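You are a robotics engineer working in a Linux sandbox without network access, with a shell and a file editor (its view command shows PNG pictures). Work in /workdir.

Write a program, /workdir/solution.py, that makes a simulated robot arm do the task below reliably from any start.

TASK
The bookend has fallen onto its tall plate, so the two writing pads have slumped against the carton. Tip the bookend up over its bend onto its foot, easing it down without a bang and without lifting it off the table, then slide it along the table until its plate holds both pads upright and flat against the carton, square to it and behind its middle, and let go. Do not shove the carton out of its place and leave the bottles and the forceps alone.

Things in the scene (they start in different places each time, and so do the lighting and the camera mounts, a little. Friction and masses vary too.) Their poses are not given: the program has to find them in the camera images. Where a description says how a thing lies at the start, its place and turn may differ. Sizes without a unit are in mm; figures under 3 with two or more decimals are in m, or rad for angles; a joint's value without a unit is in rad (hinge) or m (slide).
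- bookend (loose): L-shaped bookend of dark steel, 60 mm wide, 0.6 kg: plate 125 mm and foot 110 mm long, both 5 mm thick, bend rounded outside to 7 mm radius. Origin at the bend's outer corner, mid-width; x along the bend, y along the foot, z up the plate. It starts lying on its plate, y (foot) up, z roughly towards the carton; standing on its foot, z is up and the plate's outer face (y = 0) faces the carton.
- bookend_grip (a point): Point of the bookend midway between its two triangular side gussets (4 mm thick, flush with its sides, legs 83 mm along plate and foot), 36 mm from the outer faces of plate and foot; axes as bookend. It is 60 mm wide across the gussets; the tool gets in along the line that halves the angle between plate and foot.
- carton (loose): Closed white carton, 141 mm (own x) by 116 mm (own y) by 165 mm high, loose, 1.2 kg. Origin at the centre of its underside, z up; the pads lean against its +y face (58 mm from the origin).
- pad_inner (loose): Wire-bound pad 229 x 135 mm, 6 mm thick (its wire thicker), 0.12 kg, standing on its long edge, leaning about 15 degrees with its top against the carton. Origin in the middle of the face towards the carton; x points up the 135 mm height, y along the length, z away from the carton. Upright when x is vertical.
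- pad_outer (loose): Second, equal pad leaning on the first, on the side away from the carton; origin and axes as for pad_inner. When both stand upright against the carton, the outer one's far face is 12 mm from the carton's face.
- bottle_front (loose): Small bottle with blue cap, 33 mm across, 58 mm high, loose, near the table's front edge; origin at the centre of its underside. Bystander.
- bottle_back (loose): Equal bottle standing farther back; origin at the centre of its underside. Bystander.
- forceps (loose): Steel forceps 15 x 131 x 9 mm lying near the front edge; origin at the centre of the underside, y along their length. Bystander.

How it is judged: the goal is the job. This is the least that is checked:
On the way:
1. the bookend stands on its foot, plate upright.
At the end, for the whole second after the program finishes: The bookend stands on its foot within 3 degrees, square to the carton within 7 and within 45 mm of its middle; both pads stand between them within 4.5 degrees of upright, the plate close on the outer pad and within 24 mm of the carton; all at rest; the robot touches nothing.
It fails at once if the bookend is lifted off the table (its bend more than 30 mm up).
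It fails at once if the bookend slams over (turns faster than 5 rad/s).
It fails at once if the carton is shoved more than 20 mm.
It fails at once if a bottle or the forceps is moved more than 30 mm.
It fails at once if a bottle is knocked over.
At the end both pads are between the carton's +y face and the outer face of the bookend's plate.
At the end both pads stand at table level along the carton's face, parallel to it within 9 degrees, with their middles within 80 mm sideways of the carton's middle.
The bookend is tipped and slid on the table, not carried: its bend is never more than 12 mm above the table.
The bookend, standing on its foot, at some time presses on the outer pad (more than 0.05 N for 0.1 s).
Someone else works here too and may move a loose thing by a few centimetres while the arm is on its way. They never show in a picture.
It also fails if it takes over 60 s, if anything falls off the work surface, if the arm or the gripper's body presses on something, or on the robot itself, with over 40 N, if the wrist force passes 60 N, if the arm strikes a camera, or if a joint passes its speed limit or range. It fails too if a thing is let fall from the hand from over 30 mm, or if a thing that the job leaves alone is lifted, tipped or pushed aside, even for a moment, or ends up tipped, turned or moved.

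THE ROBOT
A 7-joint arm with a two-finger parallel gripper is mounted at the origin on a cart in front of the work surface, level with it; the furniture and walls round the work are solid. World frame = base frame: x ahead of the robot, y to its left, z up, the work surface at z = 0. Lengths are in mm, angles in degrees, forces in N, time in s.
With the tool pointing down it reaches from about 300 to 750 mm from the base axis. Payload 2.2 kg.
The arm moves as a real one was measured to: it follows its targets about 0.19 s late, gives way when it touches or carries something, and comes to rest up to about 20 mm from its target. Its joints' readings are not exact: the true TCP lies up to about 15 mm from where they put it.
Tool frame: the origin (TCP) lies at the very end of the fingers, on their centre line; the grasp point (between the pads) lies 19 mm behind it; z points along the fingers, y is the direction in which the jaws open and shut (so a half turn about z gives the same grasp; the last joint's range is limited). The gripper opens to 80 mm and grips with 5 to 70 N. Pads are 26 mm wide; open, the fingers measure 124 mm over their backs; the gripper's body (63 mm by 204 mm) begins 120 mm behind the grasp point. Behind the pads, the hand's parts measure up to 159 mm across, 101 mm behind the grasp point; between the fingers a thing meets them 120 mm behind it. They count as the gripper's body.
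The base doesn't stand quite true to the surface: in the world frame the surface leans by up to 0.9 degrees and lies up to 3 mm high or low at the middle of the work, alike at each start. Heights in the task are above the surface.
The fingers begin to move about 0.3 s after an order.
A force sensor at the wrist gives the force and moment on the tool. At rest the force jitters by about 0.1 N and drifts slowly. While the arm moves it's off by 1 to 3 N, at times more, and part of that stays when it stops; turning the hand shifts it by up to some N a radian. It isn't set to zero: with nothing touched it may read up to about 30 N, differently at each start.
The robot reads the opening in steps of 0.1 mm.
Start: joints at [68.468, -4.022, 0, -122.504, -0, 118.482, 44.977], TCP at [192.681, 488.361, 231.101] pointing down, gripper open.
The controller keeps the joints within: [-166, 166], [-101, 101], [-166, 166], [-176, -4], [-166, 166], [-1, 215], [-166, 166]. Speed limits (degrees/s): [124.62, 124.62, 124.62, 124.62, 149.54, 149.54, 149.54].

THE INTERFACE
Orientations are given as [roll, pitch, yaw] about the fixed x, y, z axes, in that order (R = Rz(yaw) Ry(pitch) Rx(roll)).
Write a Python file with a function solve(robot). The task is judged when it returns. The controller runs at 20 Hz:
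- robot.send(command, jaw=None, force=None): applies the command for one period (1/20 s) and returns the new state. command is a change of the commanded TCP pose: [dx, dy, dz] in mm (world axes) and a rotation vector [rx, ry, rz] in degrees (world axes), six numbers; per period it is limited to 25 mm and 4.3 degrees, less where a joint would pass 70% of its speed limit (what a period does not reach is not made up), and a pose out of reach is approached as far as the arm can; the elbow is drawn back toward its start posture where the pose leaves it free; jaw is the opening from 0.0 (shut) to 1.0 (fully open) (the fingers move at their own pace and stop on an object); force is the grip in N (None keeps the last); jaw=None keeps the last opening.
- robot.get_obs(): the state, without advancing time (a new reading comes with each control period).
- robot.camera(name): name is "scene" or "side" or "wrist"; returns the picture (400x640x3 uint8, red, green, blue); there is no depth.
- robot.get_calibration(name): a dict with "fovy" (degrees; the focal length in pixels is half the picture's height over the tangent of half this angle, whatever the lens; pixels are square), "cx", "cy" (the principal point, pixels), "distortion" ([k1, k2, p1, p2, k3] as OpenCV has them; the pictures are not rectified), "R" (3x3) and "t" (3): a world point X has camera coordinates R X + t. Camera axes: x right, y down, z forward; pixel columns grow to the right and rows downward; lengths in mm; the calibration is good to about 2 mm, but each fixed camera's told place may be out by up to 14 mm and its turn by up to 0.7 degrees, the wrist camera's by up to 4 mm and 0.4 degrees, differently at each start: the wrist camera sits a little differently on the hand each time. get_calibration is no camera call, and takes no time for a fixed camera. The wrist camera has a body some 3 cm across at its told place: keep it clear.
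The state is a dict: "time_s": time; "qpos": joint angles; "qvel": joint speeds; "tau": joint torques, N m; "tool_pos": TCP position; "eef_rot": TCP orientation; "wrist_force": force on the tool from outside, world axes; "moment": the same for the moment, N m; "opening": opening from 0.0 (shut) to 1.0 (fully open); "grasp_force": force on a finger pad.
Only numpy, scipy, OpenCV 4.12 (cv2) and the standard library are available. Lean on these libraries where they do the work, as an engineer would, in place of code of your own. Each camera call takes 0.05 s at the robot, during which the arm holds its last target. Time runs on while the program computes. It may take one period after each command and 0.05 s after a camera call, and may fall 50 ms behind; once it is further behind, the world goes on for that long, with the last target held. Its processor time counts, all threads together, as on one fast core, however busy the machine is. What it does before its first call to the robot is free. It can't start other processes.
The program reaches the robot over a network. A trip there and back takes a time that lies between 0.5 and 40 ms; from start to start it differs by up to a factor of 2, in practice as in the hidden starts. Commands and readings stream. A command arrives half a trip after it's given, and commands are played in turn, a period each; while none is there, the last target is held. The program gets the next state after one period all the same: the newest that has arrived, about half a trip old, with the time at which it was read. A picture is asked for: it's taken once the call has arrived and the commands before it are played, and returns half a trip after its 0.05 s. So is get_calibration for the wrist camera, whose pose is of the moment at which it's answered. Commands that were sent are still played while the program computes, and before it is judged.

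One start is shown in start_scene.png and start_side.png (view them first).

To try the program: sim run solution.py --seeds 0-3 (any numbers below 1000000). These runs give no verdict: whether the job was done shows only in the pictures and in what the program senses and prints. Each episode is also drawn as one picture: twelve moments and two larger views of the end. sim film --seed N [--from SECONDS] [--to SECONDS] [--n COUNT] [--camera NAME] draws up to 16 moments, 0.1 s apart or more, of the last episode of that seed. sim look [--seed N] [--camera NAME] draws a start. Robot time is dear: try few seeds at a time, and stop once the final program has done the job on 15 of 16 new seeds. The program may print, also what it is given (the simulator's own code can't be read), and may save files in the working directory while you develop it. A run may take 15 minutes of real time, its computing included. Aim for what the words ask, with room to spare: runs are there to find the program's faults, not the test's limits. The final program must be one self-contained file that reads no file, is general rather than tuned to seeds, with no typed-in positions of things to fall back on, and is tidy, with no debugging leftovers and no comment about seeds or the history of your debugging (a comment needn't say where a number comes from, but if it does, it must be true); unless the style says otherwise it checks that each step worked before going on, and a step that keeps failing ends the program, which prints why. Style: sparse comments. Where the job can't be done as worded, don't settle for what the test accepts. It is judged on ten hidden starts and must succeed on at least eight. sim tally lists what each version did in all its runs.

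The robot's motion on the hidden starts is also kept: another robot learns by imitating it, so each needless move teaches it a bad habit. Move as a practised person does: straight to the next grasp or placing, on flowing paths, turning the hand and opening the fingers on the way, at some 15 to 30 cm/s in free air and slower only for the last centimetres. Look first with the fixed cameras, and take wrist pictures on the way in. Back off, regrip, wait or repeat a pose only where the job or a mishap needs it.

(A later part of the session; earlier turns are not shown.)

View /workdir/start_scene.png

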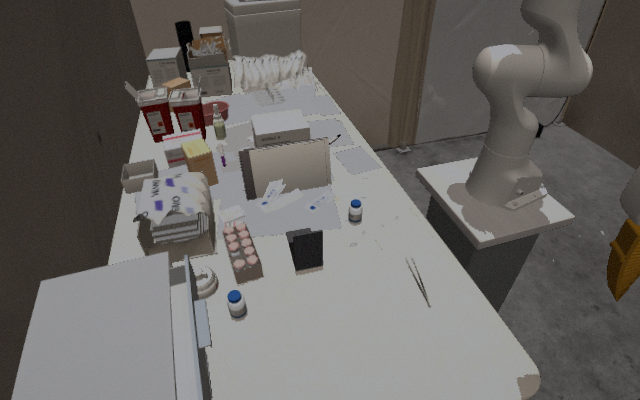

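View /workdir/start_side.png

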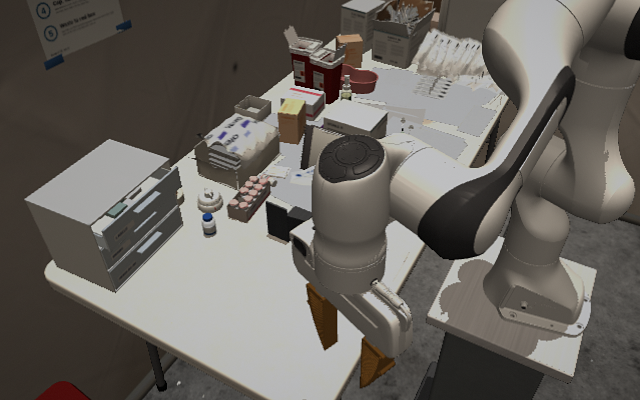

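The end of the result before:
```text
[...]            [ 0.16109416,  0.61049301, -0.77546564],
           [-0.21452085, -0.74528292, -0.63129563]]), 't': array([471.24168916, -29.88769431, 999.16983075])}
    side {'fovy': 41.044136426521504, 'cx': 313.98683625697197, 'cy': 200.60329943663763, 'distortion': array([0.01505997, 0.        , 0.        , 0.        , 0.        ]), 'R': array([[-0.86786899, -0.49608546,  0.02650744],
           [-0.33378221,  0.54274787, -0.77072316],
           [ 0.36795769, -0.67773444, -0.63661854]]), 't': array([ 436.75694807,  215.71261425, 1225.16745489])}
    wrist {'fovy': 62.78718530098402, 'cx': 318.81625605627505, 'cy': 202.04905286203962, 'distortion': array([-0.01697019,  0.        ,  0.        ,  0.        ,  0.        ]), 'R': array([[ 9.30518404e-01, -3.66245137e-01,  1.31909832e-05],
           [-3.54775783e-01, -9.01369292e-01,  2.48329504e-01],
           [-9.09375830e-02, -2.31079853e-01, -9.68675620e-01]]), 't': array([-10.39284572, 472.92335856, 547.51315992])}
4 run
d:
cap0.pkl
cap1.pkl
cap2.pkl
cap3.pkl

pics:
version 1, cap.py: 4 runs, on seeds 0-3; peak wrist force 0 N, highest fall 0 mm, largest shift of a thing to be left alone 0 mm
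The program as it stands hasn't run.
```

```bash
cd /workdir; cat > v.py <<'E'
import pickle,cv2,numpy as np
ims=[]
for k in range(4):
    d=pickle.load(open(f'd/cap{k}.pkl','rb'))
    ims.append(cv2.resize(d['scene'][0][90:330,190:430,::-1],None,fx=3.5,fy=3.5,interpolation=cv2.INTER_CUBIC))
    for n in ['scene','side','wrist']:
        c=d[n][1]; print(k,n,-c['R'].T@c['t'])
cv2.imwrite('d/a.png',np.vstack([np.hstack(ims[:2]),np.hstack(ims[2:])]))
ims=[]
for k in range(4):
    d=pickle.load(open(f'd/cap{k}.pkl','rb'))
    ims.append(np.hstack([d['side'][0],d['wrist'][0]])[...,::-1])
cv2.imwrite('d/b.png',np.vstack(ims))
E
python3 v.py
```

View /workdir/d/a.png

View /workdir/d/b.png

```text
0 scene [687.834934   637.62445529 591.96236157]
0 side [ 18.60628458 928.97006158 940.06161386]
0 wrist [227.24290596 548.99104834 412.92172355]
1 scene [673.12481461 636.59334994 602.45684104]
1 side [2.39056130e-01 9.29929383e+02 9.34641718e+02]
1 wrist [227.24201255 548.99152446 412.92196407]
2 scene [660.97133398 623.08218466 597.68664578]
2 side [ 25.90043425 928.8252205  936.56833083]
2 wrist [227.2493273  548.99124625 412.92149899]
3 scene [668.20020856 616.93255136 597.06627192]
3 side [8.13719035e-01 9.24667887e+02 9.15913026e+02]
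3 wrist [227.23945375 548.99280759 412.9225258 ]
```

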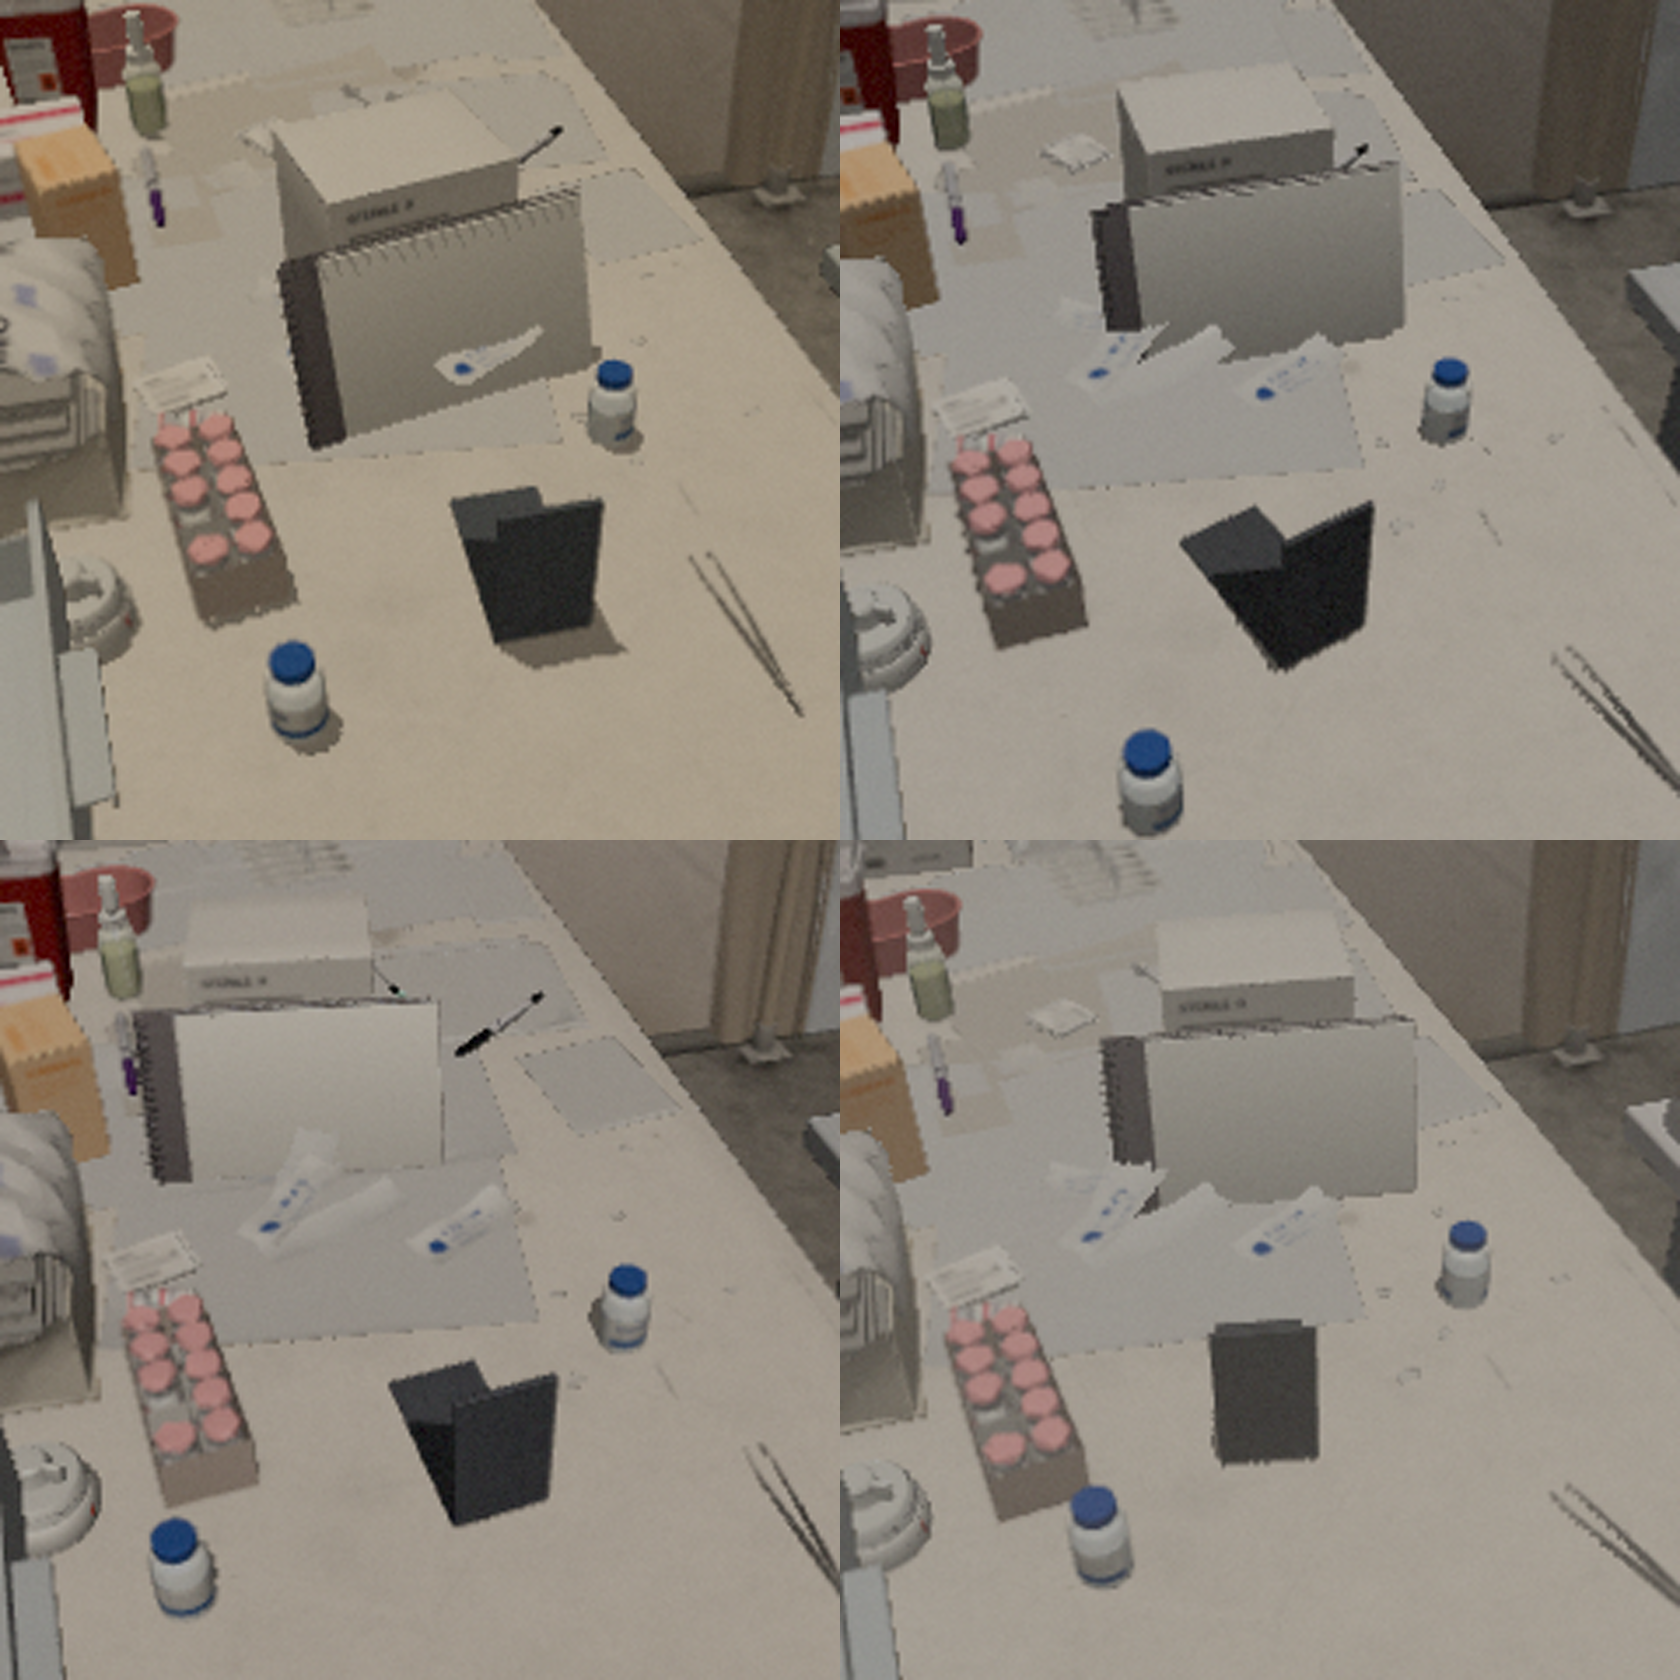

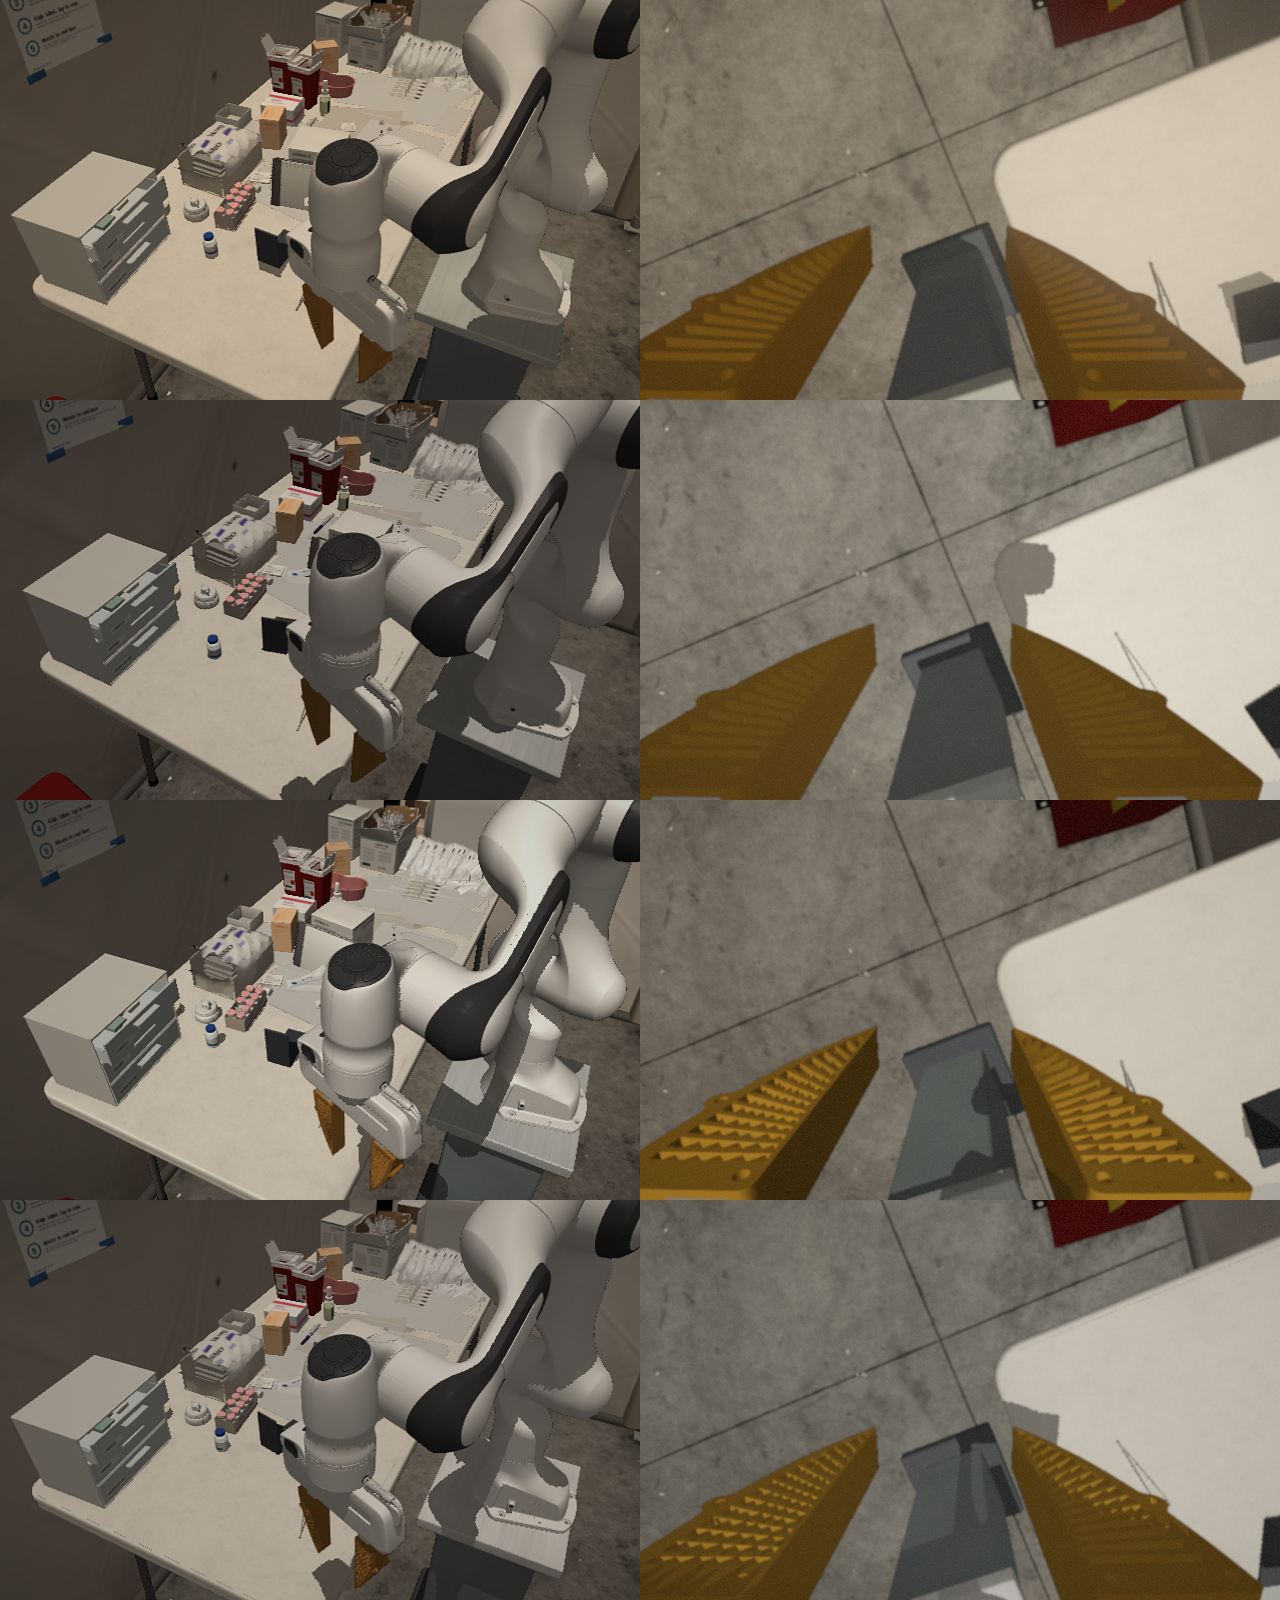

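```bash
cd /workdir; cat > g.py <<'E'
import pickle,cv2,numpy as np
def K(c):
    f=200/np.tan(np.radians(c['fovy']/2)); return np.array([[f,0,c['cx']],[0,f,c['cy']],[0,0,1]])
def bp(c,uv,z):
    p=cv2.undistortPoints(np.array([[uv]],float),K(c),c['distortion'])[0,0]
    d=c['R'].T@np.r_[p,1]; C=-c['R'].T@c['t']; return (C+d*(z-C[2])/d[2]).round(0)
P={0:dict(b=[(497,642),(594,625)],f=[(498,514),(602,500)],c=[(326,203),(518,160),(272,131),(456,92)],p=[(312,448),(592,370)],bo=[(615,372),(292,660)],rack=[(215,625),(296,602),(225,425)]),
1:dict(b=[(1280,670),(1366,624)],f=[(1282,543),(1372,503)],c=[(1142,152),(1333,128),(1118,90),(1297,66)],p=[(1108,332),(1405,325)],bo=[(1450,370),(1147,748)]),
2:dict(b=[(456,1526),(549,1498)],f=[(455,1403),(556,1376)],c=[(185,960),(372,952),(195,903),(365,897)],p=[(158,1183),(443,1162)],bo=[(627,1277),(174,1537)]),
3:dict(b=[(1220,1465),(1318,1460)],f=[(1214,1335),(1316,1330)],c=[(1160,987),(1352,975),(1158,920),(1335,912)],p=[(1115,1165),(1417,1192)],bo=[(1468,1233),(1093,1503)])}
for k in P:
    c=pickle.load(open(f'd/cap{k}.pkl','rb'))['scene'][1]
    for n,ps in P[k].items():
        z=dict(b=0,f=110,c=165,p=0,bo=58,rack=0)[n]
        print(k,n,[tuple(map(int,bp(c,((u%840+.5)/3.5-.5+190,(v%840+.5)/3.5-.5+90),z))) for u,v in ps])
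E
python3 g.py
```

```text
0 b [(549, 186, 0), (490, 188, 0)]
0 f [(551, 188, 110), (495, 193, 110)]
0 c [(596, -51, 165), (464, -71, 165), (616, -154, 165), (479, -176, 165)]
0 p [(626, -8, 0), (413, -38, 0)]
0 bo [(426, 34, 58), (670, 214, 58)]
0 rack [(708, 131, 0), (658, 125, 0), (681, -47, 0)]
1 b [(552, 179, 0), (492, 159, 0)]
1 f [(552, 182, 110), (496, 165, 110)]
1 c [(564, -157, 165), (423, -158, 165), (564, -258, 165), (421, -264, 165)]
1 p [(598, -176, 0), (369, -125, 0)]
1 bo [(385, 5, 58), (641, 254, 58)]
2 b [(544, 192, 0), (486, 187, 0)]
2 f [(546, 197, 110), (490, 192, 110)]
2 c [(636, -210, 165), (505, -187, 165), (619, -300, 165), (491, -276, 165)]
2 p [(681, -174, 0), (464, -144, 0)]
2 bo [(401, 77, 58), (697, 204, 58)]
3 b [(565, 110, 0), (507, 126, 0)]
3 f [(563, 112, 110), (508, 126, 110)]
3 c [(519, -192, 165), (383, -163, 165), (496, -301, 165), (360, -268, 165)]
3 p [(564, -219, 0), (348, -107, 0)]
3 bo [(364, 17, 58), (647, 164, 58)]
```

```bash
cd /workdir; cat > kin.py <<'E'
import numpy as np
from scipy.spatial.transform import Rotation as Rot
DH=[(0,333,0),(0,0,-90),(0,316,90),(82.5,0,90),(-82.5,384,-90),(0,0,90),(88,0,90)]
def fk(q,L=0,all=False):
    T=np.eye(4);Ts=[]
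    for (a,d,al),t in zip(DH,np.radians(q)):
        ca,sa=np.cos(np.radians(al)),np.sin(np.radians(al));c,s=np.cos(t),np.sin(t)
        T=T@np.array([[c,-s,0,a],[s*ca,c*ca,-sa,-d*sa],[s*sa,c*sa,ca,d*ca],[0,0,0,1]]);Ts.append(T)
    F=np.eye(4);F[:3,:3]=Rot.from_euler('z',-44.977,degrees=True).as_matrix();F[2,3]=L
    return Ts+[T@F] if all else T@F
if __name__=='__main__':
    T=fk([68.468, -4.022, 0, -122.504, -0, 118.482, 44.977]);print(T,T[2,3]-231.101,Rot.from_matrix(T[:3,:3]).as_euler('xyz',degrees=True))
    import pickle
    d=pickle.load(open('d/cap0.pkl','rb'));o=d['obs'];c=d['wrist'][1]
    R=Rot.from_euler('xyz',o['eef_rot'],degrees=True).as_matrix()
    print(R.T@(-c['R'].T@c['t']-o['tool_pos']),R.T@c['R'].T)
E
python3 kin.py
cat > ex1.py <<'E'
import numpy as np, cv2, pickle, glob
from scipy.spatial.transform import Rotation as Rot, Slerp
def K(c):
    f=200/np.tan(np.radians(c['fovy']/2)); return np.array([[f,0,c['cx']],[0,f,c['cy']],[0,0,1]])
def bp(c,uv,z):
    p=cv2.undistortPoints(np.array([[uv]],float),K(c),c['distortion'])[0,0]
    d=c['R'].T@np.r_[p,1]; C=-c['R'].T@c['t']; return (C+d*(z-C[2])/d[2])
def tool(yaw,phi):
    return Rot.from_euler('z',yaw,degrees=True)*Rot.from_euler('x',-phi,degrees=True)*Rot.from_euler('xz',[180,90],degrees=True)
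def solve(robot):
    log=[];pics=[]
    def snap(ns):
        for n in ns:
            im=robot.camera(n);pics.append((n,im,robot.get_calibration(n),robot.get_obs()))
    snap(['scene','side'])
    g=cv2.cvtColor(pics[0][1],cv2.COLOR_RGB2GRAY)
    n,l,st,ce=cv2.connectedComponentsWithStats((g<75).astype(np.uint8))
    for i in range(1,n):
        p=bp(pics[0][2],ce[i],45)
        if 600<st[i,4]<3000 and 400<p[0]<650 and 0<p[1]<300: B=p
    print(B)
    S=dict(p=np.array([192.681, 488.361, 231.101]),R=Rot.from_euler('xyz',[180,0,68.468],degrees=True))
    def go(p,R,T,hold=0,sn=()):
        p0,R0=S['p'].copy(),S['R'];N=int(T*20);rv=(R*R0.inv()).as_rotvec()
        for i in range(1,N+1+hold):
            u=min(i/N,1);s=u**3*(10-15*u+6*u*u)
            pp=p0+s*(np.array(p)-p0);RR=Rot.from_rotvec(rv*s)*R0
            o=robot.send(np.r_[pp-S['p'],(RR*S['R'].inv()).as_rotvec(degrees=True)])
            S['p'],S['R']=pp,RR;log.append((pp,RR.as_quat(),o))
            if i in sn: snap(['wrist','scene','side'])
    go([B[0],B[1]-20,230],tool(0,-10),3,15,(25,35,45));snap(['wrist','scene','side'])
    go([B[0],B[1]-70,140],tool(0,-35),1.5,15);snap(['wrist','scene','side'])
    go([B[0],B[1]+40,170],tool(0,55),3,15,(30,));snap(['wrist','scene','side'])
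    go([B[0],B[1]-130,170],tool(0,55),2,15);snap(['wrist','scene','side'])
    pickle.dump((log,pics),open(f'd/ex_{int(B[0])}.pkl','wb'))
E
sim run ex1.py --seeds 3,1; ls d pics
```

```text
[[ 3.67020813e-01  9.30212730e-01  1.56071906e-16  1.92685512e+02]
 [ 9.30212730e-01 -3.67020813e-01 -1.75169084e-18  4.88360633e+02]
 [ 2.19318465e-17  1.22163073e-16 -1.00000000e+00  5.43400100e+02]
 [ 0.00000000e+00  0.00000000e+00  0.00000000e+00  1.00000000e+00]] 312.2991003250188 [180.      0.     68.468]
[  70.68252693    9.89937313 -186.24817077] [[ 8.22013038e-04 -9.70701759e-01 -2.40286119e-01]
 [ 9.99999662e-01  7.92722783e-04  2.18553449e-04]
 [-2.16699360e-05 -2.40286218e-01  9.70702083e-01]]
seed 3: ran (15.68 s, 0.09 s of it while the program computed)
  peaks (forces smoothed over 0.04 s; joint_speed as a share of its limit): {'wrist_N': 2.89, 'joint_speed': 0.49}; upsets: ['bookend was moved 25 mm at 2.1 s']
  printed:
    [538.90388827 151.10589192  45.        ]
seed 1: ran (15.56 s)
  peaks (forces smoothed over 0.04 s; joint_speed as a share of its limit): {'wrist_N': 2.77, 'joint_speed': 0.5}
  printed:
    [525.10747219 169.21627151  45.        ]
seed 1 drawn, picture: /workdir/pics/film_6_1.png
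seed 3 drawn, picture: /workdir/pics/film_6_3.png
2 run
d:
a.png
b.png
cap0.pkl
cap1.pkl
cap2.pkl
cap3.pkl
ex_525.pkl
ex_538.pkl

pics:
film_6_1.png
film_6_3.png
```

```bash
cd /workdir; cat > v2.py <<'E'
import pickle,cv2,numpy as np,sys
log,pics=pickle.load(open(sys.argv[1],'rb'))
rows=[np.hstack([p[1] for p in pics[i:i+3]])[...,::-1] for i in range(2,len(pics),3)]
cv2.imwrite('d/a.png',np.vstack(rows[:4]));cv2.imwrite('d/b.png',np.vstack(rows[4:]))
from scipy.spatial.transform import Rotation as Rot
np.set_printoptions(precision=1,suppress=True,linewidth=200)
for p,q,o in log[::5]:
    print(round(o['time_s'],2),p,o['tool_pos']-p,(Rot.from_euler('xyz',o['eef_rot'],degrees=True)*Rot.from_quat(q).inv()).as_rotvec(degrees=True),o['wrist_force']-log[0][2]['wrist_force'],o['qpos'].round())
E
python3 v2.py d/ex_538.pkl
```

View /workdir/d/a.png

View /workdir/d/b.png

```text
0.17 [192.7 488.3 231.1] [-1.2 -2.9 -3.8] [-0.4  0.2 -0. ] [0. 0. 0.] [  68.   -4.    0. -123.    0.  118.   45.]
0.42 [195.6 485.3 231.1] [-4.1  0.1 -3.8] [-0.5  0.2 -0.2] [-0.   0.1  0. ] [  68.   -4.   -0. -123.    0.  118.   45.]
0.67 [208.6 472.  231.1] [-14.5  11.1  -5.1] [-1.   0.3 -1.2] [-0.2  0.6  0.1] [  68.   -4.   -0. -123.    0.  118.   45.]
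0.92 [234.9 444.8 231. ] [-24.2  24.   -8. ] [-2.1  0.7 -2.1] [-0.5  1.5 -0.7] [  67.   -5.   -2. -124.   -0.  119.   42.]
1.17 [274.1 404.3 230.8] [-31.9  35.5  -7.5] [-2.5  1.1 -3. ] [-0.   1.3 -0.4] [  65.   -7.   -4. -127.    0.  120.   36.]
1.62 [323.  353.9 230.7] [-9.1  9.3 -5.9] [-1.5  1.5 -2.4] [ 1.  -1.9  0.2] [  59.  -12.  -11. -133.   -0.  122.   20.]
1.88 [376.6 298.6 230.5] [-47.5  47.5  -6.1] [-2.3  1.5 -3.3] [-1.   0.6 -1.4] [  58.  -13.  -12. -134.   -0.  122.   15.]
2.33 [429.  244.5 230.3] [-13.3  -0.5  -8.5] [-1.6  1.  -2.2] [ 1.8 -1.7 -0.3] [  50.  -14.  -21. -134.   -0.  124.   -6.]
2.58 [474.6 197.5 230.2] [-46.7  34.1  -6.3] [-2.2  0.8 -2.5] [-0.8  1.1 -1.4] [  49.  -13.  -23. -133.    0.  124.  -12.]
3.04 [508.9 162.1 230.1] [-12.9  -1.9  -5.7] [-0.7 -0.3 -1.6] [ 0.4 -2.  -0.2] [  42.   -8.  -27. -128.    5.  124.  -30.]
3.29 [529.7 140.6 230. ] [-23.1  15.6  -6.6] [-1.  -0.4 -1.5] [-0.5  0.5 -0.6] [  41.   -6.  -27. -126.    7.  123.  -33.]
3.54 [538.  132.1 230. ] [-12.8   1.4  -6.1] [-0.8 -0.4 -1.3] [-0.3  0.3 -0. ] [  38.   -3.  -27. -123.    9.  122.  -38.]
3.79 [538.9 131.1 230. ] [-5.7 -5.1 -6.9] [-0.8 -0.4 -0.8] [ 0.4  0.1 -0.1] [  35.   -2.  -26. -122.   10.  122.  -40.]
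4.04 [538.9 131.1 230. ] [-4.6 -3.5 -7.3] [-0.9 -0.3 -0.6] [ 0.1 -0.1  0.1] [  33.   -1.  -24. -121.   10.  122.  -40.]
4.29 [538.9 131.1 230. ] [-4.5 -3.7 -7.2] [-1.  -0.3 -0.6] [0.2 0.  0. ] [  31.   -1.  -22. -121.   10.  122.  -40.]
4.75 [538.9 131.1 230. ] [-4.5 -4.  -7.1] [-1.  -0.3 -0.6] [-0.1 -0.1  0.1] [  28.   -1.  -19. -121.   10.  122.  -40.]
5.0 [538.9 128.2 224.8] [-4.5 -0.8 -2.1] [-2.3 -0.3 -0.6] [-0.4  0.2 -0.3] [  28.   -1.  -18. -121.   10.  122.  -40.]
5.25 [538.9 118.  206.5] [-3.6  6.9 11.8] [-5.1  0.2 -0.5] [ 0.4 -0.4  0.8] [  25.   -1.  -18. -121.   13.  122.  -43.]
5.5 [538.9 103.  179.4] [-6.  11.4 20.1] [-6.8  1.3 -0.2] [-0.2 -0.  -0.1] [  21.    1.  -18. -123.   21.  122.  -52.]
5.75 [538.9  89.3 154.7] [-7.1  9.4 16.9] [-6.1  1.4 -0.1] [0.5 0.5 0.7] [  16.    4.  -18. -125.   31.  122.  -64.]
6.0 [538.9  82.1 141.7] [-4.3 -1.4  3.3] [-4.2  0.7 -0.6] [-1.1 -0.6 -0.8] [  12.    8.  -17. -125.   39.  122.  -74.]
6.25 [538.9  81.1 140. ] [-5.8 -7.  -8.8] [-2.2  0.7 -0.6] [-0.4 -0.3 -0.1] [   9.   10.  -16. -125.   42.  121.  -78.]
6.5 [538.9  81.1 140. ] [-6.  -4.6 -9.5] [-1.7  0.7 -0.4] [-0.1  0.1  0.2] [   7.   10.  -14. -125.   43.  121.  -79.]
6.75 [538.9  81.1 140. ] [-6.  -2.9 -9.2] [-1.4  0.7 -0.3] [0.2 0.2 0.2] [   5.   10.  -12. -125.   43.  121.  -79.]
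7.21 [538.9  81.1 140. ] [-5.6 -2.1 -8.6] [-1.   0.7 -0.3] [-0.1 -0.1  0. ] [   3.   10.  -10. -125.   43.  121.  -79.]
7.46 [538.9  82.  140.3] [-5.6 -2.1 -8.7] [-0.1  0.7 -0.3] [-0.3 -0.3 -0.1] [   2.   10.   -9. -125.   43.  121.  -79.]
7.71 [538.9  86.2 141.4] [-5.3 -2.6 -9.5] [3.1 0.5 0.2] [-0.1 -0.5  0.1] [   1.   10.   -8. -125.   42.  121.  -79.]
7.96 [538.9  94.5 143.7] [ -3.2  -8.  -13. ] [6.2 0.7 0.7] [-0.4 -0.5  0.1] [   1.    9.   -6. -125.   38.  124.  -75.]
8.21 [538.9 107.  147.1] [ -0.4 -12.5 -12.4] [8.8 1.1 0.9] [-1.  -1.1 -0.7] [   3.    8.   -3. -125.   29.  127.  -65.]
8.46 [538.9 122.5 151.3] [ -3.4 -13.2 -12.6] [10.5  1.6  1. ] [ 0.5 -0.3  0.5] [   8.    6.   -1. -125.   15.  130.  -50.]
8.92 [538.9 139.5 155.9] [-10.3   5.1  -6.2] [4.8 0.1 1.2] [-0.3  1.5 -0.1] [  17.    7.    2. -121.  -10.  125.  -22.]
9.17 [538.9 156.2 160.5] [ -9.7 -20.7  -7.9] [11.4  0.6  0.7] [ 1.  -1.6  0.8] [  19.    9.    2. -118.  -17.  120.  -16.]
9.42 [538.9 170.7 164.4] [-14.3 -14.3  -6.7] [11.   0.9  1. ] [-1.6  1.   0.3] [  26.   15.    3. -110.  -26.  109.   -5.]
9.67 [538.9 181.6 167.4] [-14.9  -7.8  -8.6] [9.  1.1 1.1] [-0.1 -0.1  0.3] [  32.   23.    2. -102.  -32.   99.    0.]
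9.92 [538.9 188.2 169.2] [-11.5  -6.2 -10.9] [6.3 1.2 0.8] [ 0.2  0.2 -0.1] [ 37.  30.   0. -94. -35.  91.   2.]
10.17 [538.9 190.8 169.9] [ -8.6  -2.7 -12.1] [3.7 1.2 0.6] [-0.1  0.3 -0.7] [ 41.  35.  -2. -89. -36.  86.   3.]
10.42 [538.9 191.1 170. ] [ -5.6  -0.3 -11.9] [2.  0.8 0.4] [-0.6 -0.3 -0.9] [ 43.  37.  -4. -86. -36.  85.   3.]
10.67 [538.9 191.1 170. ] [-2.4 -1.2 -9.6] [1.4 0.2 0.3] [-0.1 -0.3 -0.7] [ 44.  37.  -5. -86. -36.  85.   3.]
10.92 [538.9 191.1 170. ] [-1.  -2.6 -7.1] [ 0.8 -0.3  0.4] [-0.3 -0.4 -0.2] [ 45.  37.  -6. -86. -36.  85.   3.]
11.38 [538.9 191.1 170. ] [-1.6 -3.1 -5.7] [ 0.3 -0.6  0.1] [-0.1  0.1 -0.5] [ 46.  37.  -8. -86. -36.  85.   3.]
11.62 [538.9 186.6 170. ] [-1.9  0.7 -5.3] [ 0.3 -0.6  0. ] [-0.1  0.2 -0.7] [ 47.  37.  -9. -86. -35.  85.   3.]
11.88 [538.9 168.7 170. ] [-0.3 13.8 -3.4] [-0.  -0.6 -0.3] [ 0.4  0.6 -0.1] [ 47.  37. -10. -86. -35.  85.   2.]
12.12 [538.9 137.1 170. ] [ 3.  28.2 -7.4] [-0.6 -0.5 -0.8] [0.4 0.5 0. ] [ 47.  37. -11. -87. -35.  86.   2.]
12.38 [538.9  98.2 170. ] [ 2.9 37.  -9.8] [-0.5 -0.3 -1.4] [-0.4  1.1 -0.3] [ 47.  35. -14. -92. -35.  89.   1.]
12.62 [538.9  61.1 170. ] [ 3.6 34.1 -8.1] [-0.5 -0.2 -1.7] [ 0.  -0.7 -0.3] [ 46.  31. -15. -98. -37.  93.   1.]
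12.88 [538.9  34.5 170. ] [ 2.5 23.4 -7.7] [-0.4 -0.2 -1.8] [ 0.1 -0.4 -0.3] [  44.   28.  -17. -104.  -39.   96.    1.]
13.12 [538.9  22.6 170. ] [ 0.1 11.4 -7.8] [-0.3 -0.1 -1.7] [-0.4 -0.9  0.1] [  43.   26.  -18. -107.  -40.   98.    0.]
13.38 [538.9  21.1 170. ] [-2.1  4.2 -7.8] [-0.2 -0.  -1.6] [ 0.5 -0.4  0.2] [  43.   24.  -18. -109.  -41.   99.    0.]
13.62 [538.9  21.1 170. ] [-2.8  3.4 -7.8] [-0.1  0.  -1.5] [ 0.1 -0.1 -0.5] [  43.   24.  -18. -109.  -41.   99.    0.]
13.88 [538.9  21.1 170. ] [-2.8  3.3 -7.8] [-0.2  0.  -1.4] [-0.  -0.1 -0.5] [  43.   24.  -18. -109.  -41.   99.    0.]
```

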